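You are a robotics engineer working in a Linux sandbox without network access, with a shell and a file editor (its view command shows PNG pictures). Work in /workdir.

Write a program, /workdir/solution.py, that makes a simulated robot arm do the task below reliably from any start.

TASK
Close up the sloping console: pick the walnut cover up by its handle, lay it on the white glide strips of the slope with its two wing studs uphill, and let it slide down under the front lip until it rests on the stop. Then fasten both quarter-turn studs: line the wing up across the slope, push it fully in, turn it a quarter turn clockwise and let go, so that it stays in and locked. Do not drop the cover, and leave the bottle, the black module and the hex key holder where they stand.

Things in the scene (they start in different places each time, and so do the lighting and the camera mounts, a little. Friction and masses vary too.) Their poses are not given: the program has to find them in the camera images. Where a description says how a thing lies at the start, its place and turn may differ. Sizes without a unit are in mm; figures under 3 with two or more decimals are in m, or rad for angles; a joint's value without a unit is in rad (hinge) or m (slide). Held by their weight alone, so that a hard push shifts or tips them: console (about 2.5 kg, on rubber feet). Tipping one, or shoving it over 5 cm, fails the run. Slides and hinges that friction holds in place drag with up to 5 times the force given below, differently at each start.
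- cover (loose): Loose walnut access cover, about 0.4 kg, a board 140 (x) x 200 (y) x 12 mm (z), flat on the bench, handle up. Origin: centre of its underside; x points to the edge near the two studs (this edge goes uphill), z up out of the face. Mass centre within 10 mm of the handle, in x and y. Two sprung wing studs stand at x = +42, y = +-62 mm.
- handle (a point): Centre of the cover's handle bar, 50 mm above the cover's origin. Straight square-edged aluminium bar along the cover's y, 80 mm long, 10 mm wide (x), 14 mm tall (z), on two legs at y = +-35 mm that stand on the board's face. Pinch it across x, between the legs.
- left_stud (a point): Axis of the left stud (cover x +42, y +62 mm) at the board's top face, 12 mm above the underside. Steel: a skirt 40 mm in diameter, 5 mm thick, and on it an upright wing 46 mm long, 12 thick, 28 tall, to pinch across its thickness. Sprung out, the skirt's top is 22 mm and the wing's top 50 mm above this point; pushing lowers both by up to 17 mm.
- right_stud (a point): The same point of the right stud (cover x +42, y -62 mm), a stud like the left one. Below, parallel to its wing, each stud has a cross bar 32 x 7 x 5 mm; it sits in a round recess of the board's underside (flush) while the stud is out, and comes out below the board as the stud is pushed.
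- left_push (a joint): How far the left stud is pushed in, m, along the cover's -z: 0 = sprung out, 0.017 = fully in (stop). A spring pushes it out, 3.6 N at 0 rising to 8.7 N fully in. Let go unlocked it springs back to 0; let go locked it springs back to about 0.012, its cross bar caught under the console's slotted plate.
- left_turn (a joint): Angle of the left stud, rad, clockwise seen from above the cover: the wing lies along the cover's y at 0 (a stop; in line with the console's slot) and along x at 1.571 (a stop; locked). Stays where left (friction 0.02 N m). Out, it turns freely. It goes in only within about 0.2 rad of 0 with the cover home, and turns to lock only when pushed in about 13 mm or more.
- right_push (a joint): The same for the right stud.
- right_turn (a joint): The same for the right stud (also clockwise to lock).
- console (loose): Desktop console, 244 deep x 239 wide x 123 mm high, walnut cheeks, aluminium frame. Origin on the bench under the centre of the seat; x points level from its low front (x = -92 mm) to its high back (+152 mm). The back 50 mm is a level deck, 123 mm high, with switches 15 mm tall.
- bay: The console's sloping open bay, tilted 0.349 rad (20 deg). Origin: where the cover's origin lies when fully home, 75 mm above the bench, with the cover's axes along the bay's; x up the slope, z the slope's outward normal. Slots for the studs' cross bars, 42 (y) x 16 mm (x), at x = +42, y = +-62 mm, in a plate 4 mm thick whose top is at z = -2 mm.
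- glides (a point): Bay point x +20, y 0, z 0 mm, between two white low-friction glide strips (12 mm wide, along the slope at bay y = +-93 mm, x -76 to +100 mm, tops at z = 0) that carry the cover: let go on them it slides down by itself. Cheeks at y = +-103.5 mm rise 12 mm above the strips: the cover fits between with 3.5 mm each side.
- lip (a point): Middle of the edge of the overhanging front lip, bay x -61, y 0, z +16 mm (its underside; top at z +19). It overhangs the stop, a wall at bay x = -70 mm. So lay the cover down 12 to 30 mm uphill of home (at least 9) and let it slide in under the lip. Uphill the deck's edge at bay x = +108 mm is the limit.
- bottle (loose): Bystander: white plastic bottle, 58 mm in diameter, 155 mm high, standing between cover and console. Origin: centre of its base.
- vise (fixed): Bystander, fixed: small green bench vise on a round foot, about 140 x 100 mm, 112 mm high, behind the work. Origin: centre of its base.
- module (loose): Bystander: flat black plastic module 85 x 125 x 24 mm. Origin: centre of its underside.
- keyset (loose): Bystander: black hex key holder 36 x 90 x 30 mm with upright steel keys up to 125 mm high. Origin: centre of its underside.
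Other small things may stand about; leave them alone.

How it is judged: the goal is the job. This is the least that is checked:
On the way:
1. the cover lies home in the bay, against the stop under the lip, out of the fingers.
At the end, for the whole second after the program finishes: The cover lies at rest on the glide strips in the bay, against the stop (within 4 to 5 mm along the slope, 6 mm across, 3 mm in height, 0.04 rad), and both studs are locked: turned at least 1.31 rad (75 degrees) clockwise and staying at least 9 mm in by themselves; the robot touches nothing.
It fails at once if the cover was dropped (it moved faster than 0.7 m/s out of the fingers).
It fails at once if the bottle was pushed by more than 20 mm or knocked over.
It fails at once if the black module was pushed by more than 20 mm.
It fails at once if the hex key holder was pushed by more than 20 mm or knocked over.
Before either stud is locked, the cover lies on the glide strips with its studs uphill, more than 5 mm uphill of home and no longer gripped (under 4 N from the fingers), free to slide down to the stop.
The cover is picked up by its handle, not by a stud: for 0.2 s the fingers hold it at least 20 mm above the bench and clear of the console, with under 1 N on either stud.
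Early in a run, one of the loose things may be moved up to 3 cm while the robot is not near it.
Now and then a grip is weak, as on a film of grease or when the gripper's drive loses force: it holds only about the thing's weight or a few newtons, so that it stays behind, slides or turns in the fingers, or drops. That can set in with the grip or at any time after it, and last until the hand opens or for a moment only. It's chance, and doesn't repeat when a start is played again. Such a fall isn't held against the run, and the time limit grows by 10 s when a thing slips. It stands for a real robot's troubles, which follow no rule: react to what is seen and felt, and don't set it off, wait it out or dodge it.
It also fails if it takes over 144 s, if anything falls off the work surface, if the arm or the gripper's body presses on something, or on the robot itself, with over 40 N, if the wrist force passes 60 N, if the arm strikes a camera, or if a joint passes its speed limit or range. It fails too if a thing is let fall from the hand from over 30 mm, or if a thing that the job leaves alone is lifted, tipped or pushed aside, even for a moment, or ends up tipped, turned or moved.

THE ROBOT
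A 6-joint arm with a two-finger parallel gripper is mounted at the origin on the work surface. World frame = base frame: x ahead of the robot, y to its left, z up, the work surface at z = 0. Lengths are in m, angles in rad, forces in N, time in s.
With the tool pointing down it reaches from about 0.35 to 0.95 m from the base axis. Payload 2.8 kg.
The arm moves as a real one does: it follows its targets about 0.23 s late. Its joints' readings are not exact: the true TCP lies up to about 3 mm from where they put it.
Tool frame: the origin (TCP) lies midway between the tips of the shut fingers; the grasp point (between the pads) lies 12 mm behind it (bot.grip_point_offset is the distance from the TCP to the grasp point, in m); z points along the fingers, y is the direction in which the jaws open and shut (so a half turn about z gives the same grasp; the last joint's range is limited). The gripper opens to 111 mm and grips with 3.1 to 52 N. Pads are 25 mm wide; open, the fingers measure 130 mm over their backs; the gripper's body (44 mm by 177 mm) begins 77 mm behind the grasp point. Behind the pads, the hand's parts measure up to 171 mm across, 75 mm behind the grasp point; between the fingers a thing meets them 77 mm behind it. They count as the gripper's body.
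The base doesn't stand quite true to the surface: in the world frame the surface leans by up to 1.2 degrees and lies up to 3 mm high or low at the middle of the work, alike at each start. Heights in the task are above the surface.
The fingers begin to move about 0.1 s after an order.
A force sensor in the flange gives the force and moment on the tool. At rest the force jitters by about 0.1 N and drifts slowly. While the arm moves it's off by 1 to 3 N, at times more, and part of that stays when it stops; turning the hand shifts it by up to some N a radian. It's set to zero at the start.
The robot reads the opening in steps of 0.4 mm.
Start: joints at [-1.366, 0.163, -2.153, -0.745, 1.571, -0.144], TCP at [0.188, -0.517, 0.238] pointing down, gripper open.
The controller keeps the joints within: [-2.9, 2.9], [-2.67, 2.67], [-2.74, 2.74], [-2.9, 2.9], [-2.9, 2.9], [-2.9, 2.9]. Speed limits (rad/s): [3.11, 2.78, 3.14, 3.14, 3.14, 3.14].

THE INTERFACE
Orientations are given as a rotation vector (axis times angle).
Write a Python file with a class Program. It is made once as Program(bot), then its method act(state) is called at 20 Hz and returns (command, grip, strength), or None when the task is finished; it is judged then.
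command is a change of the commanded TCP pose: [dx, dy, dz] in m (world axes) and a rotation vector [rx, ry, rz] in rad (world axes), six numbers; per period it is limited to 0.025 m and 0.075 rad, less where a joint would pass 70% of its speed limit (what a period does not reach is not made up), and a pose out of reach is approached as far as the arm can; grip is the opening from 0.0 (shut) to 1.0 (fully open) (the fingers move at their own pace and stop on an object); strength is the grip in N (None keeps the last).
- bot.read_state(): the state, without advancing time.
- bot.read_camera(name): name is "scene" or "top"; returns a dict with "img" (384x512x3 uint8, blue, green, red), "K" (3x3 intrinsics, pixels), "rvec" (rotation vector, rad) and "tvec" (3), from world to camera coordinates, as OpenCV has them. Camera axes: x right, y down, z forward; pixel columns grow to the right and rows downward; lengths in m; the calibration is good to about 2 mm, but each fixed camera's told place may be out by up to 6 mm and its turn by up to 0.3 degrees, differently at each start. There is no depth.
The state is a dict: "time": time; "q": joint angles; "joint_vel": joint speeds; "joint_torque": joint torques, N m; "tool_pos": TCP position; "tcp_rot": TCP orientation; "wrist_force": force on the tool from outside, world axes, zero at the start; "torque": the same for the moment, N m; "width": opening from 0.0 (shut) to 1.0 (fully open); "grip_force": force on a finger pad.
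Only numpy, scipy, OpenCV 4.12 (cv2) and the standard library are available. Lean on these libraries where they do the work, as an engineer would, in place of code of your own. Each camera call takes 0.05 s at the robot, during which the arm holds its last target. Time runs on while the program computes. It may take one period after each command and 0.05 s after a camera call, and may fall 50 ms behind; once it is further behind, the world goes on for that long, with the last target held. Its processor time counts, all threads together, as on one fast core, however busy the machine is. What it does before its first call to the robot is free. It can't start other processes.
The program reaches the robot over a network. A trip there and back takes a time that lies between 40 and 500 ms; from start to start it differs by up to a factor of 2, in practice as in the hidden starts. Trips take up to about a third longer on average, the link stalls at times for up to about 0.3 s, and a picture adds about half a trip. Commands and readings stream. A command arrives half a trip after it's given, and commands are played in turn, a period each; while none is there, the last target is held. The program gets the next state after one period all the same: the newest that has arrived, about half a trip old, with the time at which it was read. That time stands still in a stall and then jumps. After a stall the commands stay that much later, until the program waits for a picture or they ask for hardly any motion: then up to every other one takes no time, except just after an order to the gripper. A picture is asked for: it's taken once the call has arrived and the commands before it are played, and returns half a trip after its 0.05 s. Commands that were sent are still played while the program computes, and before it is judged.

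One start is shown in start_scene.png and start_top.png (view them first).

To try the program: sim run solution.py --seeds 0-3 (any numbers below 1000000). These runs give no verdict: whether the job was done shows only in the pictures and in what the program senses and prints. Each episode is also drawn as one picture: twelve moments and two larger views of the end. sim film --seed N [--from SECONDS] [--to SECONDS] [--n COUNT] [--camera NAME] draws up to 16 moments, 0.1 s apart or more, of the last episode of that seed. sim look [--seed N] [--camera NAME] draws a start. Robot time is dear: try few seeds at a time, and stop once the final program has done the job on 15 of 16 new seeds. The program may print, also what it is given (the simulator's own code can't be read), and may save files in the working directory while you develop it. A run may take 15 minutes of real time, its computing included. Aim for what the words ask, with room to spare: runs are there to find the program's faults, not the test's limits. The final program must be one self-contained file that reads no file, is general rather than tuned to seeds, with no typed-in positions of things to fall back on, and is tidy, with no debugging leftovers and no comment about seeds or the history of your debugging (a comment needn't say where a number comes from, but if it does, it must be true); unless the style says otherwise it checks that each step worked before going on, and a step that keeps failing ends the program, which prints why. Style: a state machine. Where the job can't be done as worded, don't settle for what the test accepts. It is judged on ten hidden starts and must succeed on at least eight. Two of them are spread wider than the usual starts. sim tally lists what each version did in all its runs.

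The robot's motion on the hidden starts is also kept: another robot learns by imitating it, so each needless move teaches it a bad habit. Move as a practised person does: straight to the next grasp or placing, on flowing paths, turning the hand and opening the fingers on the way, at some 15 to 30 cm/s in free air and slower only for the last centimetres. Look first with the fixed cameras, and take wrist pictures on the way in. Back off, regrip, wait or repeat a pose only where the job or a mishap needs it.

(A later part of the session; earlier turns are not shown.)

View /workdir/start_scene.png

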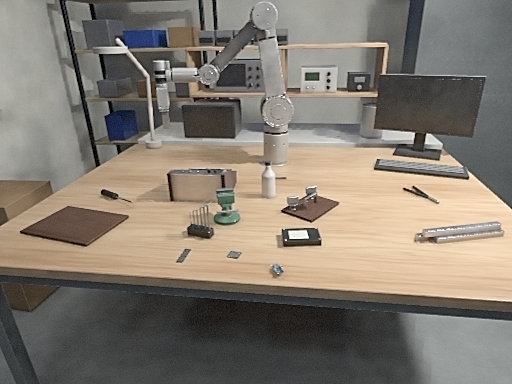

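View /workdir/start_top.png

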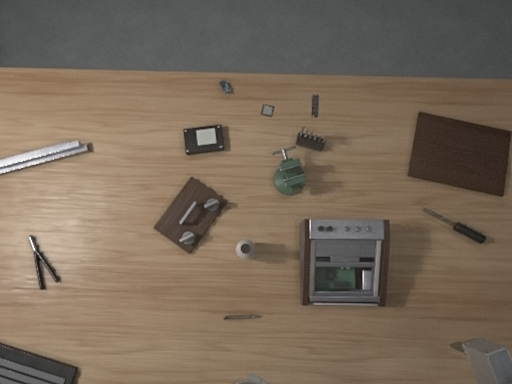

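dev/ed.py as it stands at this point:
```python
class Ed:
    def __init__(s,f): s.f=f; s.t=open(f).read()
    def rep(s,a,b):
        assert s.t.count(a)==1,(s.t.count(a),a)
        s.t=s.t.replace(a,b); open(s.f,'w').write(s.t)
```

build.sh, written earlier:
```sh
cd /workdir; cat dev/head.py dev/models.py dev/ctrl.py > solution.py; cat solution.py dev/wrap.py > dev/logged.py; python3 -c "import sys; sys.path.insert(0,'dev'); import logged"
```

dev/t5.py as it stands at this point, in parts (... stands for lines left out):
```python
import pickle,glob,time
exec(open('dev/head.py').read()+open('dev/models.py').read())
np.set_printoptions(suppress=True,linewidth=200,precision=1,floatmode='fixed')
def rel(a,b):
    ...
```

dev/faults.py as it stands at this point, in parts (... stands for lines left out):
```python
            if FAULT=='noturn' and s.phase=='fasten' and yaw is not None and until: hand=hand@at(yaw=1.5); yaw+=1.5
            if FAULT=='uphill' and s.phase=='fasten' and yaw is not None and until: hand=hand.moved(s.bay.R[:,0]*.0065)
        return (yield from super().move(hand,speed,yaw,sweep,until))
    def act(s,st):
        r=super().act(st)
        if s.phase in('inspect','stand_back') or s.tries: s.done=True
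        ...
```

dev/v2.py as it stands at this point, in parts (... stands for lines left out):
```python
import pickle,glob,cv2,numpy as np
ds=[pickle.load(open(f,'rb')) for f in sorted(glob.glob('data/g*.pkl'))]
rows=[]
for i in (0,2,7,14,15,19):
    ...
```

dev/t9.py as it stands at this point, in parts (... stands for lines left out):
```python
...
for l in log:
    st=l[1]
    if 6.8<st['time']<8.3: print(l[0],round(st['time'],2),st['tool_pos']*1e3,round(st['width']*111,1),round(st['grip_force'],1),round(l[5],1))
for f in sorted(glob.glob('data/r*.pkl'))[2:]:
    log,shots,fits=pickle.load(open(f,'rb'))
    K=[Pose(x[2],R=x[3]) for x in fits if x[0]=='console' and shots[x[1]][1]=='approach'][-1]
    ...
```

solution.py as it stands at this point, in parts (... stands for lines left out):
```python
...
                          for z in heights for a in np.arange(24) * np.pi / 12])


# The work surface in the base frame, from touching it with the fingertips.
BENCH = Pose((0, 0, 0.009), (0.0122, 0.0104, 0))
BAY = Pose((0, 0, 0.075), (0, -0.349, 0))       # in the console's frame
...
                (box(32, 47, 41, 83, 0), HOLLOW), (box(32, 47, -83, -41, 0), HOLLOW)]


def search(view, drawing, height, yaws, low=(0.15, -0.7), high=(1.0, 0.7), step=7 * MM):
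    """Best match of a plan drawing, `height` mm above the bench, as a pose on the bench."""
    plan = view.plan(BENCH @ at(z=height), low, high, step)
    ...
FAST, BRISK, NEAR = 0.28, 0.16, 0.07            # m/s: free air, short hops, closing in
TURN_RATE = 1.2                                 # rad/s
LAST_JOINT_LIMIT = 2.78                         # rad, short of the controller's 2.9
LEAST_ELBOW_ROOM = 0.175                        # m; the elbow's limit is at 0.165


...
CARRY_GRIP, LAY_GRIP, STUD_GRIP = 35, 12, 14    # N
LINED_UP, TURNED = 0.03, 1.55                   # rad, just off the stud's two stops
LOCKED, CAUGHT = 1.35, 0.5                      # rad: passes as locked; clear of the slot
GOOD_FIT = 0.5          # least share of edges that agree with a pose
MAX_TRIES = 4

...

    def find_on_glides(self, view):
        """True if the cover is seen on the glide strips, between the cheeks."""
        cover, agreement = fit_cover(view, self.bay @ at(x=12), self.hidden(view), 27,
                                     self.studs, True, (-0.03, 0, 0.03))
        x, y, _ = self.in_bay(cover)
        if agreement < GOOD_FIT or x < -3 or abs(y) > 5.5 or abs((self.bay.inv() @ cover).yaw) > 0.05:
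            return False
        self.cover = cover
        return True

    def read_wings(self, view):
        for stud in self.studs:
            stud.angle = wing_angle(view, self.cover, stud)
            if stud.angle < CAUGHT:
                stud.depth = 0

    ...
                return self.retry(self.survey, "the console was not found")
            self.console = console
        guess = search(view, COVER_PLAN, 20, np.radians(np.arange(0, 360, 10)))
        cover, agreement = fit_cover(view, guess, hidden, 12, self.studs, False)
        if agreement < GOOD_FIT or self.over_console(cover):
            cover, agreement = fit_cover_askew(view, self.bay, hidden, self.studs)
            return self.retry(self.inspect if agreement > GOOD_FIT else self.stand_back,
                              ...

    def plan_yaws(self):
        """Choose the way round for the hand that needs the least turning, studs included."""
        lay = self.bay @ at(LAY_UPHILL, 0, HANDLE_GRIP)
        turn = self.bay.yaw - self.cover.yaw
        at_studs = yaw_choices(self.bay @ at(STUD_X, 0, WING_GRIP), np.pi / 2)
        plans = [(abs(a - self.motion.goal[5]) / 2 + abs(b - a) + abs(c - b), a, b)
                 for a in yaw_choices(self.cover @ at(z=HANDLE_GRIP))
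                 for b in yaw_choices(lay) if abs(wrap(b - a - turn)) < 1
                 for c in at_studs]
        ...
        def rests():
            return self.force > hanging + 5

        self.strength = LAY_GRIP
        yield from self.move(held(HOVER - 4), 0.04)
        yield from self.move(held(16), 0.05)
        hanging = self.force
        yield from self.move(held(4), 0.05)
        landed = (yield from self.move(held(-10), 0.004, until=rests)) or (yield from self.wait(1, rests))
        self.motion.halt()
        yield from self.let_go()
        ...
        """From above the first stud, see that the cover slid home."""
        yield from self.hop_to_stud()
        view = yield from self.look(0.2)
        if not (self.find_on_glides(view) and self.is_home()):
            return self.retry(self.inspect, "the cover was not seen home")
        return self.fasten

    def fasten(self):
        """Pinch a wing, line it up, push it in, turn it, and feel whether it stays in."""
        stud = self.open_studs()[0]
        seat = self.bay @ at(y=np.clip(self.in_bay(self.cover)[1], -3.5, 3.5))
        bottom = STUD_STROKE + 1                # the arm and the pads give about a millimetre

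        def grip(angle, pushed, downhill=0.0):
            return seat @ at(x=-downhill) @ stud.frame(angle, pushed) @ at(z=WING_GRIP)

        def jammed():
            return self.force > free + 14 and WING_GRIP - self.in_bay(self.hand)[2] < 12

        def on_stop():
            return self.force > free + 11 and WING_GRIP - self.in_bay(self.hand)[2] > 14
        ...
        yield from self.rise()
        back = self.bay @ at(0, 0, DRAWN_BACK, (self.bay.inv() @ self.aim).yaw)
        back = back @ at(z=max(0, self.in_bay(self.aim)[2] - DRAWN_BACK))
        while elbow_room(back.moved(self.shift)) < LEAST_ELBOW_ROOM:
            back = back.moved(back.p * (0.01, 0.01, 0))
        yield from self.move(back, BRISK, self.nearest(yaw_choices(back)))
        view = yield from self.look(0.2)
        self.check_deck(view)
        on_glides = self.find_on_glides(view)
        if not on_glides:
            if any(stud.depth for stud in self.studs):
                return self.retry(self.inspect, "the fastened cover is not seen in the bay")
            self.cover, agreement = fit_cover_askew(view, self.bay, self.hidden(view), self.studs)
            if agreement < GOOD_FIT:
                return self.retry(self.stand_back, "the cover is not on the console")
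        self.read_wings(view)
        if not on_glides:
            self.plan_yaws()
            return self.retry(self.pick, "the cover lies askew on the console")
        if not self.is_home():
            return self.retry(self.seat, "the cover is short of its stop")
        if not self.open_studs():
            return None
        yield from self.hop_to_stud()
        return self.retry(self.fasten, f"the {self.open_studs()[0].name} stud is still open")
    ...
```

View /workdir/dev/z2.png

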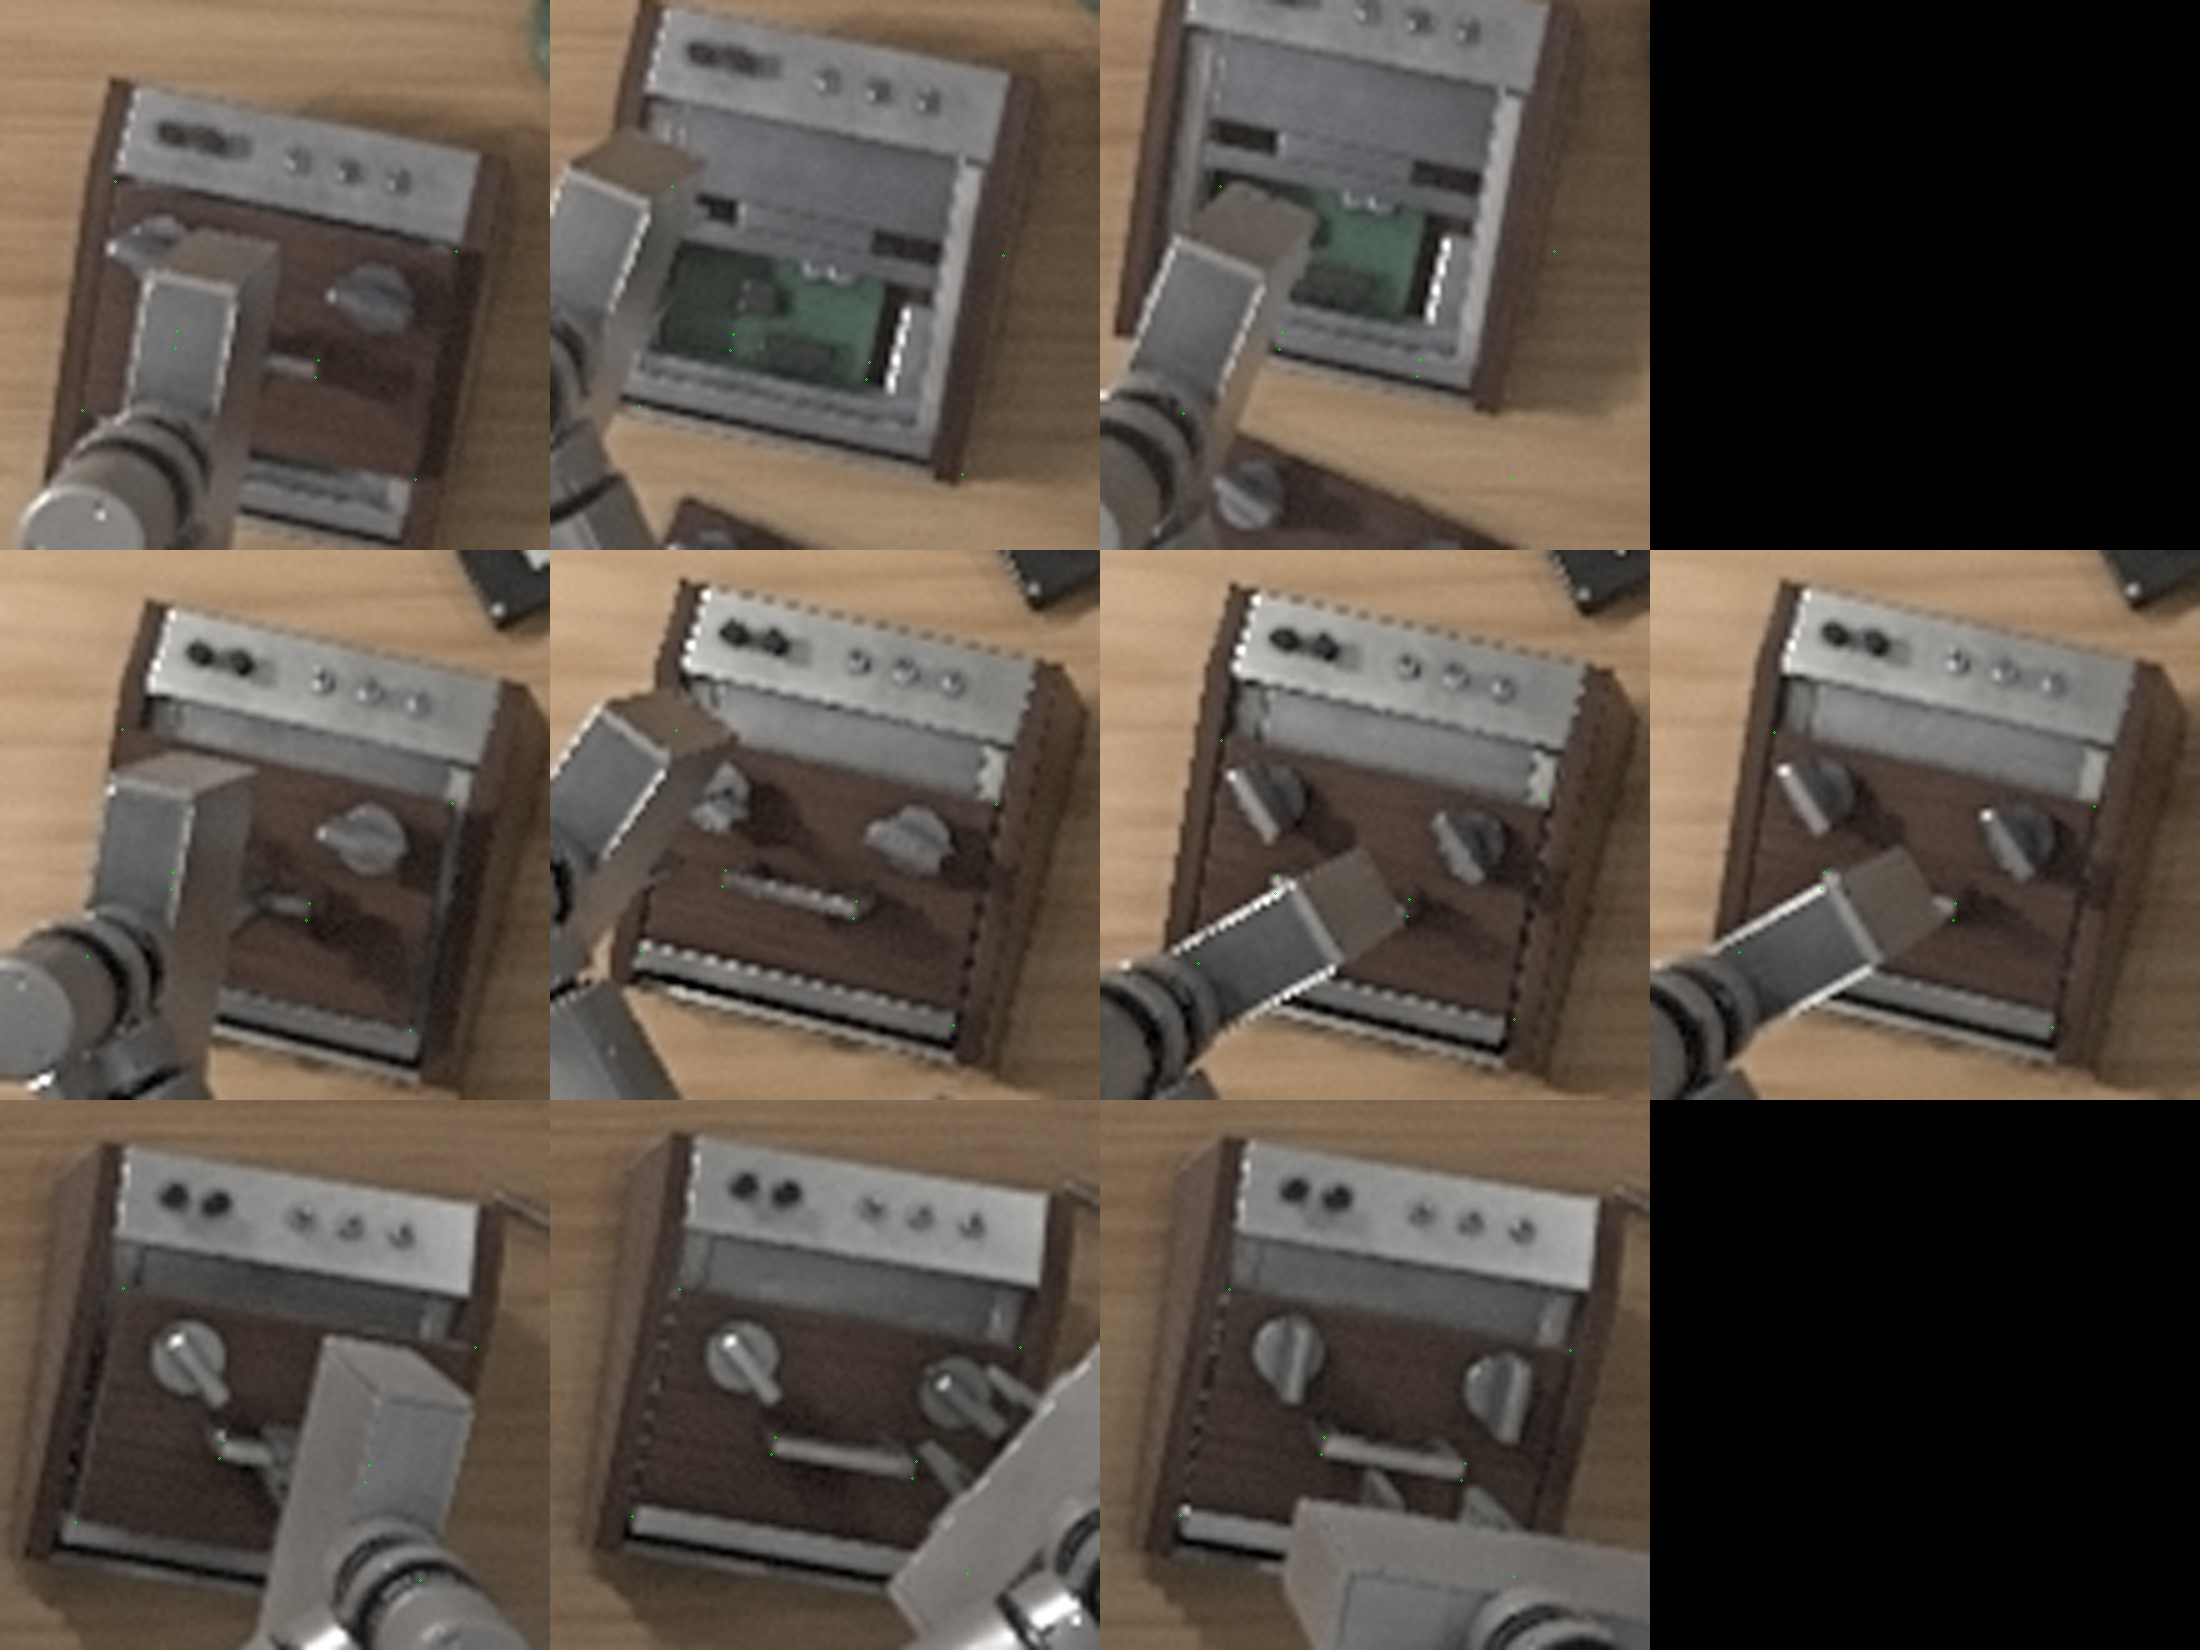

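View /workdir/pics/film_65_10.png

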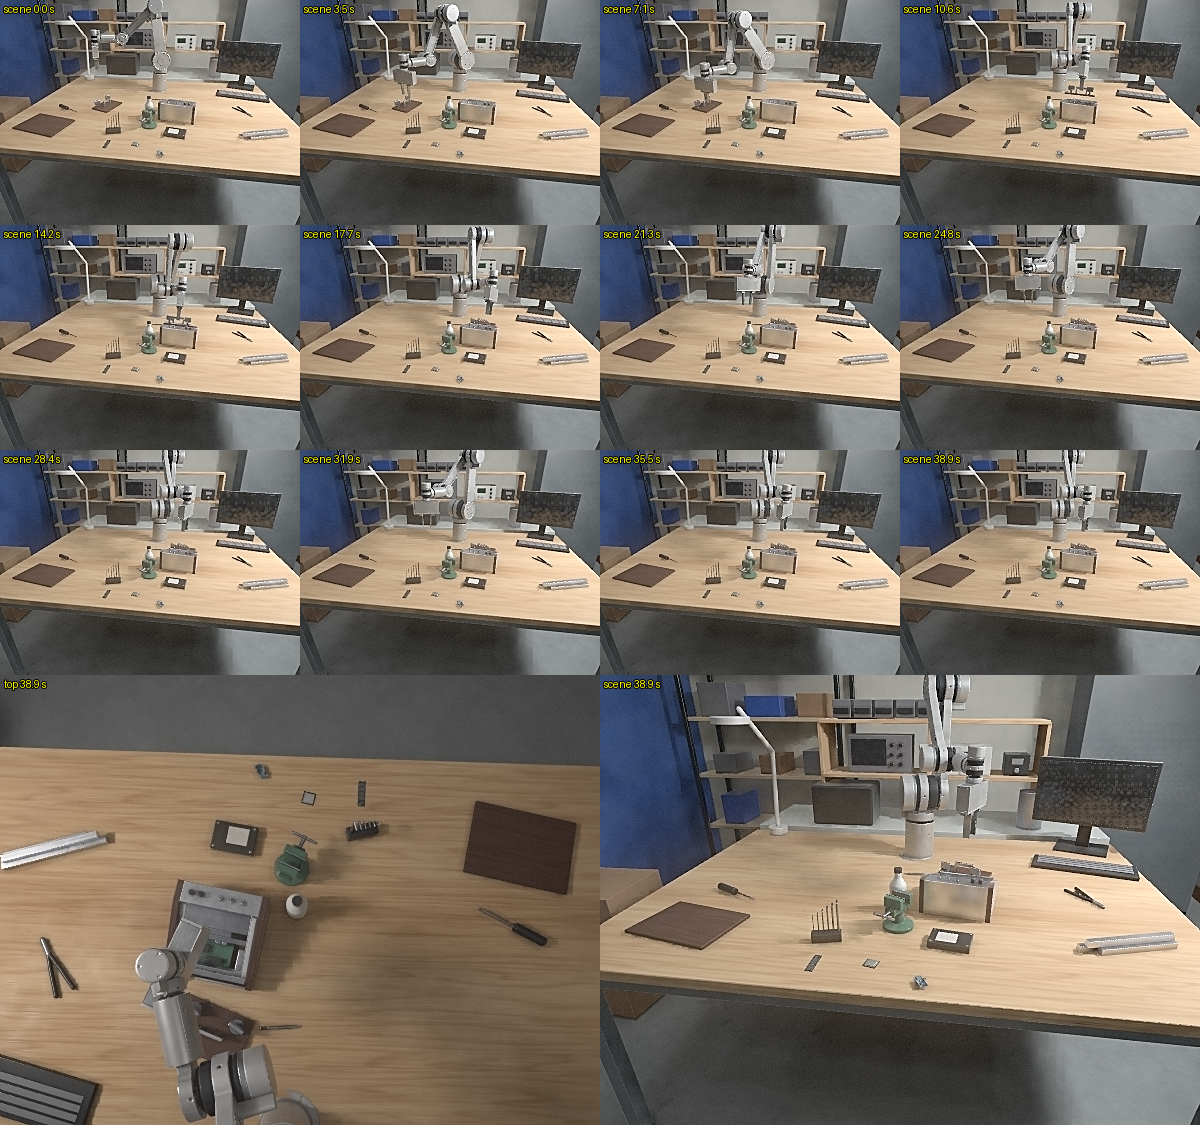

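```bash
cd /workdir; python3 - <<'E'
import sys; sys.path.insert(0,'dev')
from ed import Ed
c=Ed('dev/ctrl.py')
c.rep('''        cover, agreement = fit_cover(view, guess, hidden, 12, self.studs, False)
''','''        cover, agreement = max((fit_cover(view, guess @ at(yaw=yaw), hidden, 15, self.studs, False)
                                for yaw in (0, np.pi)), key=lambda fit: fit[1])
''')
c.rep('''        lay = self.bay @ at(LAY_UPHILL, 0, HANDLE_GRIP)
''','''        grasp, lay = self.cover @ at(z=HANDLE_GRIP), self.bay @ at(LAY_UPHILL, 0, HANDLE_GRIP)
        if elbow_room(grasp) < FOLDED_ELBOW:
            raise Failure("the cover lies too near the base to be reached")
''')
c.rep("for a in yaw_choices(self.cover @ at(z=HANDLE_GRIP))","for a in yaw_choices(grasp)")
c.rep("LEAST_ELBOW_ROOM = 0.175                        # m; the elbow's limit is at 0.165","FOLDED_ELBOW = 0.165                            # m of elbow room at the third joint's limit")
c.rep("< LEAST_ELBOW_ROOM:","< FOLDED_ELBOW + 0.01:")
c.rep("GOOD_FIT = 0.5          #","GOOD_FIT = 0.45         #")
c.rep('''        self.strength = LAY_GRIP
        yield from self.move(held(HOVER - 4), 0.04)
        yield from self.move(held(16), 0.05)
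        hanging = self.force
        yield from self.move(held(4), 0.05)
''','''        yield from self.move(held(HOVER - 4), 0.04)
        hanging = self.force
        yield from self.move(held(4), 0.05)
        self.strength = LAY_GRIP
''')
c.rep('''        cover, agreement = fit_cover(view, self.bay @ at(x=12), self.hidden(view), 27,
                                     self.studs, True, (-0.03, 0, 0.03))
        x, y, _ = self.in_bay(cover)
        if agreement < GOOD_FIT or x < -3 or abs(y) > 5.5 or abs((self.bay.inv() @ cover).yaw) > 0.05:
            return False
        self.cover = cover
        return True
''','''        self.cover, agreement = fit_cover(view, self.bay @ at(x=12), self.hidden(view), 27,
                                          self.studs, True, (-0.03, 0, 0.03))
        x, y, _ = self.in_bay(self.cover)
        turn = (self.bay.inv() @ self.cover).yaw
        return agreement > GOOD_FIT and x > -3 and abs(y) < 5.5 and abs(turn) < 0.05
''')
c.rep('''            stud.angle = wing_angle(view, self.cover, stud)
            if stud.angle < CAUGHT:
                stud.depth = 0
''','''            stud.angle = wing_angle(view, self.cover, stud)
''')
i=c.t.index("        on_glides = self.find_on_glides(view)"); j=c.t.index("        if not self.is_home():\n            return self.retry(self.seat")
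c.rep(c.t[i:j],'''        self.find_on_glides(view)
        self.read_wings(view)                   # the wings' angles are part of the cover's outline
        if not self.find_on_glides(view):
            if any(stud.depth for stud in self.studs):
                return self.retry(self.inspect, "the fastened cover is not seen in the bay")
            self.cover, agreement = fit_cover_askew(view, self.bay, self.hidden(view), self.studs)
            if agreement < GOOD_FIT:
                return self.retry(self.stand_back, "the cover is not on the console")
            self.read_wings(view)
            self.plan_yaws()
            return self.retry(self.pick, "the cover lies askew on the console")
        self.read_wings(view)
        for stud in self.studs:
            if stud.angle < CAUGHT:
                stud.depth = 0
''')
m=Ed('dev/models.py')
m.rep("low=(0.15, -0.7)","low=(0.08, -0.7)")
h=Ed('dev/head.py')
h.rep("# The work surface in the base frame, from touching it with the fingertips.","# The work surface in the base frame; its lean was measured by touching it with the fingertips.")
f=Ed('dev/faults.py')
f.rep("    def act(s,st):","    def is_home(s):\n        if FAULT=='uphill' and s.phase=='inspect' and not s.tries: return False\n        return super().is_home()\n    def act(s,st):")
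E
sh dev/build.sh; cat > dev/t10.py <<'E'
import pickle,sys,glob
sys.path.insert(0,'.')
from solution import *
shots=[pickle.load(open(f,'rb'))['top'][1] for f in sorted(glob.glob('data/g*.pkl'))]+[pickle.load(open(f,'rb'))[1][0][2] for f in sorted(glob.glob('data/r*.pkl'))]
S=[Stud('l',1),Stud('r',-1)];o=[]
for s in shots:
    v=View(s);g=search(v,COVER_PLAN,20,np.radians(np.arange(0,360,10)))
    o.append([fit_cover(v,g@at(yaw=y),v.shade([]),15,S,False)[1] for y in(0,np.pi)])
o=np.array(o);print(o.min(0),o.max(0),(o[:,0]-o[:,1]).min())
log,sh,fits=pickle.load(open(glob.glob('data/r*905806321.pkl')[0],'rb'))
v=View(sh[4][2]);g=search(v,COVER_PLAN,20,np.radians(np.arange(0,360,10)));print(g.p,elbow_room(g@at(z=35)),fit_cover(v,g,v.shade([]),15,S,False)[1])
print('q3',min(l[1]['q'][2] for f in glob.glob('data/r*.pkl') for l in pickle.load(open(f,'rb'))[0]))
E
python3 dev/t10.py;  (sim run dev/f_uphill.py --seeds 14 & sim run dev/f_halfturn.py --seeds 11 & wait) | grep -v '^ *$'; cat solution.py
```

```text
[0.75949367 0.47654321] [0.95140665 0.65897436] 0.20206106336896523
[ 0.78692103 -0.57390736 -0.00618695] 0.7566742614946272 0.22772277227722773
q3 -2.6442910698878053
seed 14: ran (46.64 s, 0.83 s of it while the program computed)
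  peaks (forces smoothed over 0.04 s; joint_speed as a share of its limit): {'wrist_N': 25.32, 'joint_speed': 0.49}
  printed:
    /workdir/data/r1799219712601541933.pkl
      0.0 survey    console [-2.1 -3.8  4.5] 0.95   cover [3.8 0.4 3.2] 0.80   cover [-3.7 -0.7  3.2] 0.55
      0.0 approach    hand [-0.6  4.3  0.1] 0.72   console [-13.4   7.5  -0.0] 0.96   cover [-0.1 -0.3 -0.1] 0.83
      6.4 pick 
      8.5 carry 
     12.7 lay    hand [-0.7 -1.0 -0.3] 0.78   console [-0.2 -0.2  0.1] 1.00   cover [-0.3 -1.2  0.0] 0.67
     17.4 check_seat    cover [-10.6  -0.9   0.2] 0.65
     19.9 fasten 
     28.8 fasten 
     36.0 inspect    console [-0.2 -0.2  0.1] 1.00   cover [-9.7 -2.7 -0.3] 0.87   cover [-9.7 -2.5 -0.3] 0.8838.3 s: the cover is short of its stop.
     wings 1.45 1.55 
     38.3 seat 
     43.0 inspect    console [-0.2 -0.0  0.0] 1.00   cover [-10.1  -3.0  -0.0] 0.76   cover [-10.0  -3.2   0.1] 0.77 wings 1.50 1.57 The cover is home and both studs are locked.
seed 14 drawn, picture: /workdir/pics/film_69_14.png
1 run
seed 11: ran (53.08 s, 0.87 s of it while the program computed)
  peaks (forces smoothed over 0.04 s; joint_speed as a share of its limit): {'wrist_N': 23.25, 'joint_speed': 0.36}
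  printed:
    /workdir/data/r1799219712614952923.pkl
      0.0 survey    console [ 3.3  6.1 -1.2] 0.94   cover [ 2.5  0.2 -4.0] 0.95   cover [-2.5 -0.7 -3.8] 0.66
      0.0 approach    hand [-5.1 -4.2  0.0] 0.79   console [-0.0  0.0  0.0] 0.93   cover [-13.5  17.0  -0.3] 0.91
      4.7 pick 
      6.9 carry 
     11.0 lay    hand [0.6 1.7 0.1] 0.85   console [-0.1 -0.8  0.3] 0.99   cover [-2.0  0.2  0.0] 0.93
     15.5 check_seat    cover [-10.8   0.4  -0.7] 0.76
     17.8 fasten 
     26.0 fasten 
     32.7 inspect    console [ 0.1 -0.9  0.4] 0.90   cover [-11.8   0.9  -0.2] 0.58   cover [-11.0   1.1  -0.2] 0.7935.8 s: the left stud is still open.
     wings 0.75 0.90 
     35.8 fasten 
     43.2 fasten 
     49.0 inspect    console [-0.1 -0.8  0.2] 0.89   cover [-10.7   1.3  -0.3] 0.92   cover [-10.7   1.4  -0.3] 0.92 wings 1.50 1.55 The cover is home and both studs are locked.
seed 11 drawn, picture: /workdir/pics/film_70_11.png
1 run
"""Close the sloping console: lay its cover in the bay and lock both quarter-turn studs.

Poses come from fitting outlines to pictures of the top camera.  The hand is fitted in
the same pictures, which cancels the errors of the camera mount and of the joints.
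The arm is stiff and its readings come late, so every contact is made with a light
grip: the pads slide before the force can grow.  Program is the state machine.
"""
from collections import Counter, deque

import cv2
import numpy as np
from scipy.ndimage import map_coordinates
from scipy.optimize import linprog
from scipy.spatial.transform import Rotation

cv2.setNumThreads(1)

MM = 1e-3
PERIOD = 0.05


# ------------------------------------------------------------------ geometry

class Pose:
    """A rigid frame; `a @ b` chains frames and `a(points)` maps points out of it."""

    def __init__(self, p=(0, 0, 0), rotvec=(0, 0, 0), R=None):
        self.p = np.array(p, float)
        self.R = cv2.Rodrigues(np.array(rotvec, float))[0] if R is None else R

    def __matmul__(self, other):
        return Pose(self(other.p), R=self.R @ other.R)

    def __call__(self, points):
        return np.asarray(points) @ self.R.T + self.p

    def inv(self):
        return Pose(-self.R.T @ self.p, R=self.R.T)

    def moved(self, by):
        return Pose(self.p + by, R=self.R)

    @property
    def rotvec(self):
        return cv2.Rodrigues(self.R)[0].ravel()

    @property
    def yaw(self):
        return np.arctan2(self.R[1, 0], self.R[0, 0])


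def at(x=0, y=0, z=0, yaw=0):
    """A frame at (x, y, z) mm, turned by yaw about z."""
    return Pose(np.array([x, y, z]) * MM, (0, 0, yaw))


def wrap(angle):
    return (angle + np.pi) % (2 * np.pi) - np.pi


def box(x0, x1, y0, y1, *heights):
    """Corners of a rectangle at each height, counter-clockwise; mm in, m out."""
    return MM * np.array([(x, y, z) for z in heights
                          for x, y in ((x0, y0), (x1, y0), (x1, y1), (x0, y1))])


def ring(x, y, radius, *heights):
    """Points on a circle at each height, counter-clockwise; mm in, m out."""
    return MM * np.array([(x + radius * np.cos(a), y + radius * np.sin(a), z)
                          for z in heights for a in np.arange(24) * np.pi / 12])


# The work surface in the base frame; its lean was measured by touching it with the fingertips.
BENCH = Pose((0, 0, 0.009), (0.0122, 0.0104, 0))
BAY = Pose((0, 0, 0.075), (0, -0.349, 0))       # in the console's frame
STUD_X, STUD_Y = 42, 62                         # mm, in the cover's frame
WING_TOP = 62                                   # mm, stud out
STUD_STROKE, STUD_CAUGHT = 17, 12               # mm in: at the stop, locked and let go

# The "hand" frame sits at the TCP with z up the fingers and x across the jaws.
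TOOL_IN_HAND = Pose(rotvec=np.pi * np.array([1, 1, 0]) / np.sqrt(2))
SHOULDER_HEIGHT, ARM_OFFSET, LINKS, WRIST_TO_TCP = 0.297, 0.079, (0.416, 0.351, 0.219), 0.232
FULL_OPENING = 111                              # mm


def hand_of(state):
    return Pose(state["tool_pos"], state["tcp_rot"]) @ TOOL_IN_HAND.inv()


def arm_joints(q):
    """Centres of the shoulder, the elbow, the fourth joint and the wrist."""
    pitch = np.cumsum([q[1], -q[2], q[3]])
    links = np.c_[np.sin(pitch), np.zeros(3), np.cos(pitch)] * np.array(LINKS)[:, None]
    chain = np.cumsum(np.vstack([(0, ARM_OFFSET, SHOULDER_HEIGHT), links]), axis=0)
    return at(yaw=q[0])(chain)


# -------------------------------------------------------------------- vision

class View:
    """One picture with its calibration."""

    def __init__(self, shot):
        self.K = shot["K"]
        self.camera = Pose(shot["tvec"], shot["rvec"])
        self.bgr = shot["img"].astype(np.float32)
        self.lab = cv2.cvtColor(self.bgr / 255, cv2.COLOR_BGR2Lab) * np.float32([1, 2, 2])

    def project(self, points):
        q = self.camera(points) @ self.K.T
        return q[..., :2] / q[..., 2:]

    def colour(self, uv):
        uv = uv.astype(np.float32)
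        return cv2.remap(self.lab, uv, None, cv2.INTER_LINEAR, borderMode=cv2.BORDER_REPLICATE)

    def plan(self, plane, low, high, step):
        """Log brightness and colour ratios on a plane; columns run along its x, rows along y."""
        b, g, r = cv2.split(np.log(cv2.GaussianBlur(self.bgr, (0, 0), 1) + 6))
        c = self.camera @ plane
        warp = self.K @ np.c_[c.R[:, :2] * step, c([*low, 0])]
        size = tuple(int(n) for n in np.subtract(high, low) / step)
        return cv2.warpPerspective(cv2.merge([0.3 * g, r - g, g - b]), warp, size,
                                   flags=cv2.INTER_LINEAR | cv2.WARP_INVERSE_MAP,
                                   borderMode=cv2.BORDER_REPLICATE)

    def shade(self, solids, margin=1):
        """Mask of the pixels that convex solids (point sets) cover."""
        mask = np.zeros(self.bgr.shape[:2], np.uint8)
        for points in solids:
            hull = cv2.convexHull(np.round(self.project(points) * 8).astype(np.int32))
            cv2.fillConvexPoly(mask, hull, 1, shift=3)
        return cv2.dilate(mask, np.ones((2 * margin + 1,) * 2, np.uint8))


def inside(mask, uv):
    return map_coordinates(mask, [uv[..., 1], uv[..., 0]], order=0, cval=1) > 0


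# How one side of an edge differs from the other, as directions in View.lab.
DARK, BRIGHT, ANY = (-1, 0, 0), (1, 0, 0), (0, 0, 0)
METAL_ON_WALNUT, WALNUT_ON_METAL = (0.55, -0.6, -0.6), (-0.55, 0.6, 0.6)


def line(a, b, left, spacing=4 * MM):
    """Edge samples from a to b, as rows of point, direction and how its left side looks."""
    a, b = np.asarray(a), np.asarray(b)
    length = np.linalg.norm(b - a)
    n = max(1, round(length / spacing))
    points = a + (b - a) * ((np.arange(n) + 0.5) / n)[:, None]
    return np.c_[points, np.tile([*(b - a) / length, *left], (n, 1))]


def outline(view, pose, solid, looks, behind=None, spacing=4 * MM):
    """Edge samples on a convex solid's silhouette, less those in the mask `behind`."""
    uv = view.project(pose(solid)).astype(np.float32)
    corners = solid[cv2.convexHull(uv, clockwise=True, returnPoints=False).ravel()]
    edges = np.vstack([line(a, b, looks, spacing)
                       for a, b in zip(corners, np.roll(corners, -1, axis=0))])
    return edges if behind is None else edges[~inside(behind, view.project(pose(edges[:, :3])))]


def edge_pixels(view, pose, edges):
    """Where the samples fall in the picture, their tangents and their left normals."""
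    uv = view.project(pose(edges[:, :3]))
    along = view.project(pose(edges[:, :3] + edges[:, 3:6] * MM)) - uv
    along /= np.linalg.norm(along, axis=1, keepdims=True)
    return uv, along, np.c_[along[:, 1], -along[:, 0]]


def contrast(change, looks):
    """Strength of a colour change across an edge: signed where its sense is known."""
    return np.where(looks.any(axis=-1), (change * looks).sum(axis=-1), np.linalg.norm(change, axis=-1))


def align(view, pose, edges, hidden, span, yaws=(0,), step=2.5):
    """The best pose on a grid of +-span mm in the pose's own plane, at the given turns."""
    grid = np.arange(-span, span + step / 2, step)
    moves = np.c_[np.stack(np.meshgrid(grid, grid), -1).reshape(-1, 2), np.zeros(grid.size ** 2)] * MM
    centre = edges[:, :3].mean(axis=0)
    shifts = view.project(pose(centre + moves)) - view.project(pose(centre))
    best = []
    for yaw in yaws:
        uv, _, normal = edge_pixels(view, pose @ at(yaw=yaw), edges)
        uv = uv + shifts[:, None]
        strength = contrast(view.colour(uv + 0.8 * normal) - view.colour(uv - 0.8 * normal), edges[:, 6:])
        score = (np.tanh(strength / 14) * ~inside(hidden, uv)).sum(axis=1)
        best.append((score.max(), yaw, score.argmax()))
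    _, yaw, index = max(best)
    return pose @ Pose(moves[index], (0, 0, yaw))


def find_edges(view, uv, along, normal, looks, reach):
    """Sub-pixel offset of the strongest edge along each normal, and a weight for it."""
    s = np.arange(-reach - 0.75, reach + 0.76, 0.25)
    across = uv[:, None] + normal[:, None] * s[:, None]
    profile = (view.colour(across + 0.5 * along[:, None]) + view.colour(across - 0.5 * along[:, None])) / 2
    strength, s = contrast(profile[:, 4:] - profile[:, :-4], looks[:, None]), s[2:-2]
    index = np.argmax((strength * np.exp(-0.5 * (s / reach) ** 2))[:, 1:-1], axis=1) + 1
    peak = strength[np.arange(len(uv)), index]
    crest = np.maximum(strength - 0.6 * peak[:, None], 0) * (abs(s - s[index, None]) < 1.1)
    offset = crest @ s / (crest.sum(axis=1) + 1e-9)
    found = (peak > 2.5) & (peak >= np.maximum(strength[:, 0], strength[:, -1]))
    return offset, found * np.minimum(peak / 7, 1)


SLIDE, SLIDE_AND_TURN = [0, 1], [0, 1, 5]


def refine(view, pose, edges, hidden, free=SLIDE_AND_TURN, reaches=(2.5, 2, 1.5, 1.5)):
    """Robust edge fit of the free pose components; also the share of edges that agree."""
    edges = edges[~inside(hidden, view.project(pose(edges[:, :3])))]
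    if len(edges) < 20:
        return pose, 0.0
    for reach in reaches:
        uv, along, normal = edge_pixels(view, pose, edges)
        offset, trust = find_edges(view, uv, along, normal, edges[:, 6:], reach)
        nudged = [pose @ Pose(d[:3], d[3:]) for d in np.eye(6)[free] * 1e-4]
        slopes = np.array([((view.project(p(edges[:, :3])) - uv) * normal).sum(axis=1) / 1e-4
                           for p in nudged]).T
        change = np.zeros(6)
        for _ in range(5):
            weight = np.sqrt(trust / (1 + ((offset - slopes @ change[free]) / (0.3 * reach)) ** 2))
            change[free] = np.linalg.lstsq(slopes * weight[:, None], offset * weight, rcond=1e-3)[0]
        pose = pose @ Pose(change[:3], change[3:])
    return pose, np.mean((abs(offset - slopes @ change[free]) < 0.7) & (trust > 0))


# Rough plan views for the first search: (polygon, log brightness and colour ratios).
WOOD, WALNUT, METAL = (1.45, 0.24, 0.33), (1.2, 0.28, 0.12), (1.45, 0.0, 0.03)
CIRCUIT, HOLLOW = (1.2, -0.3, 0.15), (1.0, 0.1, 0.05)
COVER_PLAN = [(box(-70, 70, -100, 100, 0), WALNUT), (box(-5, 5, -40, 40, 0), METAL),
              (ring(STUD_X, STUD_Y, 20, 0), METAL), (ring(STUD_X, -STUD_Y, 20, 0), METAL)]
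CONSOLE_PLAN = [(box(-92, 152, -120, 120, 0), WALNUT), (box(-88, 152, -103, 103, 0), METAL),
                (box(-45, 18, -83, 83, 0), HOLLOW), (box(-45, 18, -40, 83, 0), CIRCUIT),
                (box(32, 47, 41, 83, 0), HOLLOW), (box(32, 47, -83, -41, 0), HOLLOW)]


def search(view, drawing, height, yaws, low=(0.08, -0.7), high=(1.0, 0.7), step=7 * MM):
    """Best match of a plan drawing, `height` mm above the bench, as a pose on the bench."""
    plan = view.plan(BENCH @ at(z=height), low, high, step)
    centre = drawing[0][0].mean(axis=0)
    half = int(np.linalg.norm(drawing[0][0] - centre, axis=1).max() / step) + 1
    size, fine = 2 * half + 1, 3
    matches = []
    for yaw in yaws:
        template = np.full((size * fine, size * fine, 3), WOOD, np.float32)
        for polygon, tone in drawing:
            pixels = (at(yaw=yaw)(polygon - centre)[:, :2] / step + half) * fine + 1
            cv2.fillConvexPoly(template, np.round(pixels * 16).astype(np.int32), tone, shift=4)
        template = cv2.resize(template, (size, size), interpolation=cv2.INTER_AREA)
        _, score, _, corner = cv2.minMaxLoc(cv2.matchTemplate(plan, template, cv2.TM_CCOEFF_NORMED))
        matches.append((score, yaw, corner))
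    _, yaw, corner = max(matches)
    middle = np.add(low, (np.array(corner) + half) * step)
    return BENCH @ Pose((*middle, 0), (0, 0, yaw)) @ Pose(-centre)


# The hand's outline, measured in pictures of it.
HAND_BODY, WRIST_CAP = box(-88, 88, -22, 22, 95, 179), ring(0, 0, 27.2, 294)
WRIST = [WRIST_CAP, ring(0, 0, 36, 179, 244)]
BALL = Rotation.create_group("I").apply([0.6, 0.8, 0])


def arm_solids(state, hand):
    """Convex hulls round the links, the nearest to the hand first."""
    shoulder, elbow, fourth, wrist = arm_joints(state["q"]) + hand.p - state["tool_pos"]
    knuckle = wrist + 0.14 * (fourth - wrist)
    return [np.vstack([fourth + 0.036 * BALL, knuckle + 0.036 * BALL]),
            np.vstack([elbow + 0.11 * BALL, fourth + 0.085 * BALL]),
            np.vstack([elbow + 0.11 * BALL, shoulder + 0.11 * BALL])]


def arm_mask(view, state, hand):
    """The pixels that the robot hides."""
    jaw = state["width"] * FULL_OPENING / 2
    fingers = [box(side * jaw, side * (jaw + 10), -13, 13, 0, 95) for side in (1, -1)]
    return view.shade(arm_solids(state, hand) + [hand(s) for s in [HAND_BODY, *WRIST, *fingers]], 2)


def fit_hand(view, state, guess, span):
< truncated lines 322-678 >
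...g = thickness + 10       # the drive is weak: take a new grip
            yield from self.wait(1.5, lambda: self.width > thickness + 5)
        return firm()

    def let_go(self):
        self.opening = OPEN_WIDE
        yield from self.wait(0.5)

    # ---- pictures

    def look(self, settle):
        """Come to rest and take a picture."""
        yield from self.finish_move(settle)
        view = View(self.bot.read_camera("top"))
        self.take_in(self.bot.read_state())
        at_rest = abs(self.state["joint_vel"]).max() < 0.01
        if at_rest and np.linalg.norm(self.state["tool_pos"] - self.motion.sent[:3]) > 5 * MM:
            self.motion = Motion(self.state)    # the controller cut a move short
        return view

    def calibrate(self, view, seen):
        """Set `shift`, a level one, so that the TCP is where the camera shows it."""
        error = self.state["tool_pos"] - seen
        ray = seen - view.camera.inv().p
        self.shift = error - ray * error[2] / ray[2]

    def find_hand(self, view):
        seen, agreement = fit_hand(view, self.state, self.hand, 9 if self.shift.any() else 15)
        if agreement > 0.4:
            self.calibrate(view, seen.p)

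    def hidden(self, view):
        return arm_mask(view, self.state, self.hand)

    def check_deck(self, view):
        """Follow the console if it has moved; only its deck shows beside the cover."""
        console, agreement = fit_console(view, self.console, self.hidden(view), 36, DECK_EDGES)
        if agreement > 0.85 and np.linalg.norm(console.p - self.console.p) > 3 * MM:
            self.console = console

    def find_on_glides(self, view):
        """True if the cover is seen on the glide strips, between the cheeks."""
        self.cover, agreement = fit_cover(view, self.bay @ at(x=12), self.hidden(view), 27,
                                          self.studs, True, (-0.03, 0, 0.03))
        x, y, _ = self.in_bay(self.cover)
        turn = (self.bay.inv() @ self.cover).yaw
        return agreement > GOOD_FIT and x > -3 and abs(y) < 5.5 and abs(turn) < 0.05

    def read_wings(self, view):
        for stud in self.studs:
            stud.angle = wing_angle(view, self.cover, stud)

    # ---- states

    def survey(self):
        """With the arm out of the way, find the console and the cover."""
        view = View(self.bot.read_camera("top"))
        hidden = self.hidden(view)
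        if self.console is None:
            guess = search(view, CONSOLE_PLAN, 90, np.radians(np.arange(-60, 61, 6)))
            console, agreement = fit_console(view, guess, hidden, 15)
            if agreement < GOOD_FIT:
                yield
                return self.retry(self.survey, "the console was not found")
            self.console = console
        guess = search(view, COVER_PLAN, 20, np.radians(np.arange(0, 360, 10)))
        cover, agreement = max((fit_cover(view, guess @ at(yaw=yaw), hidden, 15, self.studs, False)
                                for yaw in (0, np.pi)), key=lambda fit: fit[1])
        if agreement < GOOD_FIT or self.over_console(cover):
            cover, agreement = fit_cover_askew(view, self.bay, hidden, self.studs)
            return self.retry(self.inspect if agreement > GOOD_FIT else self.stand_back,
                              "the cover does not lie flat on the bench")
        self.cover = cover
        self.read_wings(view)
        return self.approach

    def plan_yaws(self):
        """Choose the way round for the hand that needs the least turning, studs included."""
        grasp, lay = self.cover @ at(z=HANDLE_GRIP), self.bay @ at(LAY_UPHILL, 0, HANDLE_GRIP)
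        if elbow_room(grasp) < FOLDED_ELBOW:
            raise Failure("the cover lies too near the base to be reached")
        turn = self.bay.yaw - self.cover.yaw
        at_studs = yaw_choices(self.bay @ at(STUD_X, 0, WING_GRIP), np.pi / 2)
        plans = [(abs(a - self.motion.goal[5]) / 2 + abs(b - a) + abs(c - b), a, b)
                 for a in yaw_choices(grasp)
                 for b in yaw_choices(lay) if abs(wrap(b - a - turn)) < 1
                 for c in at_studs]
        if not plans:
            raise Failure("the last joint cannot turn the cover into the bay")
        _, self.pick_yaw, self.lay_yaw = min(plans)

    def approach(self):
        """Swing over the handle and look again, since things may have been moved."""
        self.plan_yaws()
        over = self.cover @ at(z=HANDLE_LOOK)
        self.opening = OPEN
        if np.linalg.norm((over.p - self.aim.p)[:2]) > 0.05:
            yield from self.move(at_height(over, CLEARANCE + 10), FAST, self.pick_yaw, sweep=True)
        yield from self.move(over, 0.22, self.pick_yaw)
        view = yield from self.look(0.45)
        self.find_hand(view)
        console, agreement = fit_console(view, self.console, self.hidden(view), 36)
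        if agreement > 0.7:
            self.console = console
        cover, agreement = fit_cover(view, self.cover, self.hidden(view), 36, self.studs, False,
                                     np.arange(-3, 4) * 0.06)
        if agreement < GOOD_FIT:
            return self.retry(self.stand_back, "the cover is not under the hand")
        self.cover = cover
        return self.pick

    def pick(self):
        """Straddle the handle and pinch it."""
        yield from self.move(self.cover @ at(z=OVER_STUDS), BRISK, self.pick_yaw)
        yield from self.move(self.cover @ at(z=HANDLE_GRIP), 0.1)
        yield from self.finish_move()
        if not (yield from self.pinch(HANDLE_WIDTH, CARRY_GRIP)):
            yield from self.let_go()
            return self.retry(self.inspect if self.over_console(self.cover) else self.approach,
                              "the fingers got no hold of the handle")
        return self.carry

    def carry(self):
        """Up, over the bottle and down to just above the bay."""
        def lost():
            return self.width < HANDLE_WIDTH - 4

        hover = self.bay @ at(LAY_UPHILL, 0, HOVER + HANDLE_GRIP)
        if self.over_console(self.cover):
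            legs = [(self.aim @ at(z=HOVER), NEAR, None), (hover, NEAR, self.lay_yaw)]
        else:
            legs = [(at_height(self.aim, CLEARANCE + HANDLE_GRIP), FAST, None),
                    (at_height(hover, CLEARANCE + HANDLE_GRIP), FAST, self.lay_yaw),
                    (hover.moved((0, 0, 0.012)), 0.2, None), (hover, NEAR, None)]
        for pose, speed, yaw in legs:
            if (yield from self.move(pose, speed, yaw, sweep=True, until=lost)):
                return self.after_slip()
        return self.lay

    def after_slip(self):
        """Look for the cover where the hand was when it emptied."""
        if self.over_console(self.hand):
            step = self.inspect
        elif np.linalg.norm((self.hand.p - self.cover.p)[:2]) < 0.03:
            step = self.approach
        else:
            step = self.stand_back
        return self.retry(step, "the cover slipped from the fingers")

    def lay(self):
        """Line the cover up with the bay by eye, lower it until it rests, and let it slide."""
        view = yield from self.look(0.45)
        if self.width < HANDLE_WIDTH - 4:
            return self.after_slip()
        self.find_hand(view)
        self.check_deck(view)
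        grasp = pose_at(coordinates(self.hand, self.bay.yaw))
        seen, agreement = fit_cover(view, grasp @ at(z=-HANDLE_GRIP), self.hidden(view), 12,
                                    self.studs, True, (0,))
        off_centre = 0
        if agreement > GOOD_FIT:
            # The jaws centre the handle and were aimed at its middle: a second witness to the hand's place.
            across, along, _ = grasp.inv()(seen.p)
            hand_error = (0.75 * across, np.clip(0.25 * along, -MM, MM), 0)
            self.calibrate(view, grasp(hand_error))
            off_centre = (along - hand_error[1]) / MM

        def held(height):
            return self.bay @ at(LAY_UPHILL, -off_centre, HANDLE_GRIP + height)

        def rests():
            return self.force > hanging + 5

        yield from self.move(held(HOVER - 4), 0.04)
        hanging = self.force
        yield from self.move(held(4), 0.05)
        self.strength = LAY_GRIP
        landed = (yield from self.move(held(-10), 0.004, until=rests)) or (yield from self.wait(1, rests))
        self.motion.halt()
        yield from self.let_go()
        self.cover = self.bay
        return self.check_seat if landed else self.retry(self.inspect, "the cover was not felt to land")

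    def check_seat(self):
        """From above the first stud, see that the cover slid home."""
        yield from self.hop_to_stud()
        view = yield from self.look(0.2)
        if not (self.find_on_glides(view) and self.is_home()):
            return self.retry(self.inspect, "the cover was not seen home")
        return self.fasten

    def fasten(self):
        """Pinch a wing, line it up, push it in, turn it, and feel whether it stays in."""
        stud = self.open_studs()[0]
        seat = self.bay @ at(y=np.clip(self.in_bay(self.cover)[1], -3.5, 3.5))
        bottom = STUD_STROKE + 1                # the arm and the pads give about a millimetre

        def grip(angle, pushed, downhill=0.0):
            return seat @ at(x=-downhill) @ stud.frame(angle, pushed) @ at(z=WING_GRIP)

        def jammed():
            return self.force > free + 14 and WING_GRIP - self.in_bay(self.hand)[2] < 12

        def on_stop():
            return self.force > free + 11 and WING_GRIP - self.in_bay(self.hand)[2] > 14

        def pried():
            return self.width > WING_WIDTH + 3 and self.state["grip_force"] > 0.5

        def losing_hold():
            return pried() or self.state["grip_force"] < 0.4 * STUD_GRIP

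        yield from self.move(grip(stud.angle, stud.depth), NEAR)
        yield from self.finish_move()
        self.opening, self.strength = 0, STUD_GRIP
        yield from self.wait(1.5, lambda: self.width < OPEN - 12)
        free = self.force
        if not (yield from self.pinch(WING_WIDTH, STUD_GRIP)):
            yield from self.let_go()
            return self.retry(self.inspect, f"the fingers got no hold of the {stud.name} wing")

        angle = stud.angle if stud.depth else LINED_UP      # a caught stud is not turned back
        yield from self.move(grip(angle, stud.depth), NEAR)
        for pushed, speed, patience in ((13, 0.018, 0), (bottom, 0.012, 1.5), (bottom + 1, 0.012, 1.3)):
            if ((yield from self.move(grip(angle, pushed), speed, until=jammed))
                    or (yield from self.wait(patience, lambda: jammed() or on_stop()))):
                break
        if not on_stop():
            self.motion.halt()
            yield from self.let_go()
            return self.retry(self.inspect, f"the {stud.name} stud did not go in")

        # Leaning a little downhill keeps the cover on its stop.  A wing that lags pries the jaws apart.
        stud.depth = STUD_CAUGHT
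        yaw = self.motion.goal[5] - (TURNED - angle)
        cut_short = ((yield from self.move(grip(TURNED, pushed, downhill=0.7), NEAR, yaw, until=losing_hold))
                     or (yield from self.finish_move(0.25, losing_hold)))
        if not cut_short:
            self.opening = WING_WIDTH + 12
            yield from self.wait(1.8, lambda: pried() or self.width > WING_WIDTH + 10)
        if cut_short or pried():
            yield from self.let_go()
            return self.retry(self.inspect, f"the {stud.name} stud did not turn to lock")

        # Unless it is caught, the stud now springs up against the fingertips.
        yield from self.wait(0.15)
        stud.angle, self.opening = TURNED, OPEN
        if self.force > free + 2.7:
            stud.depth = 0
            return self.retry(self.inspect, f"the {stud.name} stud sprang out")
        if not self.open_studs():
            return self.inspect
        yield from self.hop_to_stud()
        return self.fasten

    def inspect(self):
        """Draw back, see how the cover and the wings lie, and put right what is amiss."""
        self.opening = max(self.opening, OPEN)
        yield from self.rise()
        back = self.bay @ at(0, 0, DRAWN_BACK, (self.bay.inv() @ self.aim).yaw)
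        back = back @ at(z=max(0, self.in_bay(self.aim)[2] - DRAWN_BACK))
        while elbow_room(back.moved(self.shift)) < FOLDED_ELBOW + 0.01:
            back = back.moved(back.p * (0.01, 0.01, 0))
        yield from self.move(back, BRISK, self.nearest(yaw_choices(back)))
        view = yield from self.look(0.2)
        self.check_deck(view)
        self.find_on_glides(view)
        self.read_wings(view)                   # the wings' angles are part of the cover's outline
        if not self.find_on_glides(view):
            if any(stud.depth for stud in self.studs):
                return self.retry(self.inspect, "the fastened cover is not seen in the bay")
            self.cover, agreement = fit_cover_askew(view, self.bay, self.hidden(view), self.studs)
            if agreement < GOOD_FIT:
                return self.retry(self.stand_back, "the cover is not on the console")
            self.read_wings(view)
            self.plan_yaws()
            return self.retry(self.pick, "the cover lies askew on the console")
        self.read_wings(view)
        for stud in self.studs:
            if stud.angle < CAUGHT:
                stud.depth = 0
        if not self.is_home():
            return self.retry(self.seat, "the cover is short of its stop")
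        if not self.open_studs():
            return None
        yield from self.hop_to_stud()
        return self.retry(self.fasten, f"the {self.open_studs()[0].name} stud is still open")

    def seat(self):
        """Draw a cover that stopped short down to its stop, by the handle."""
        grasp = self.cover @ at(z=HANDLE_GRIP)
        yield from self.move(self.cover @ at(z=OVER_STUDS), BRISK, self.nearest(yaw_choices(grasp)))
        yield from self.move(grasp, NEAR)
        yield from self.finish_move()
        if (yield from self.pinch(HANDLE_WIDTH, LAY_GRIP)):
            yield from self.move(self.bay @ at(0, self.in_bay(grasp)[1], HANDLE_GRIP), 0.02)
            yield from self.finish_move()
        yield from self.let_go()
        return self.inspect

    def stand_back(self):
        """Swing the arm aside so that the camera sees what was under it."""
        self.opening = OPEN
        up = at_height(self.aim, CLEARANCE + HANDLE_GRIP)
        if self.aim.p[2] < up.p[2] - 0.01:
            yield from self.move(up, FAST)
        bearing = np.arctan2(self.hand.p[1], self.hand.p[0])
        swing = bearing - np.copysign(0.9, bearing) - np.arctan2(up.p[1], up.p[0])
        yaw = self.motion.goal[5] + swing
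        yield from self.move(Pose(at(yaw=swing)(up.p), (0, 0, yaw)), FAST, yaw, sweep=True)
        yield from self.finish_move(0.2)
        yield from self.wait(1.5, lambda: np.linalg.norm(self.hand.p - self.aim.p) < 5 * MM)
        return self.survey
```

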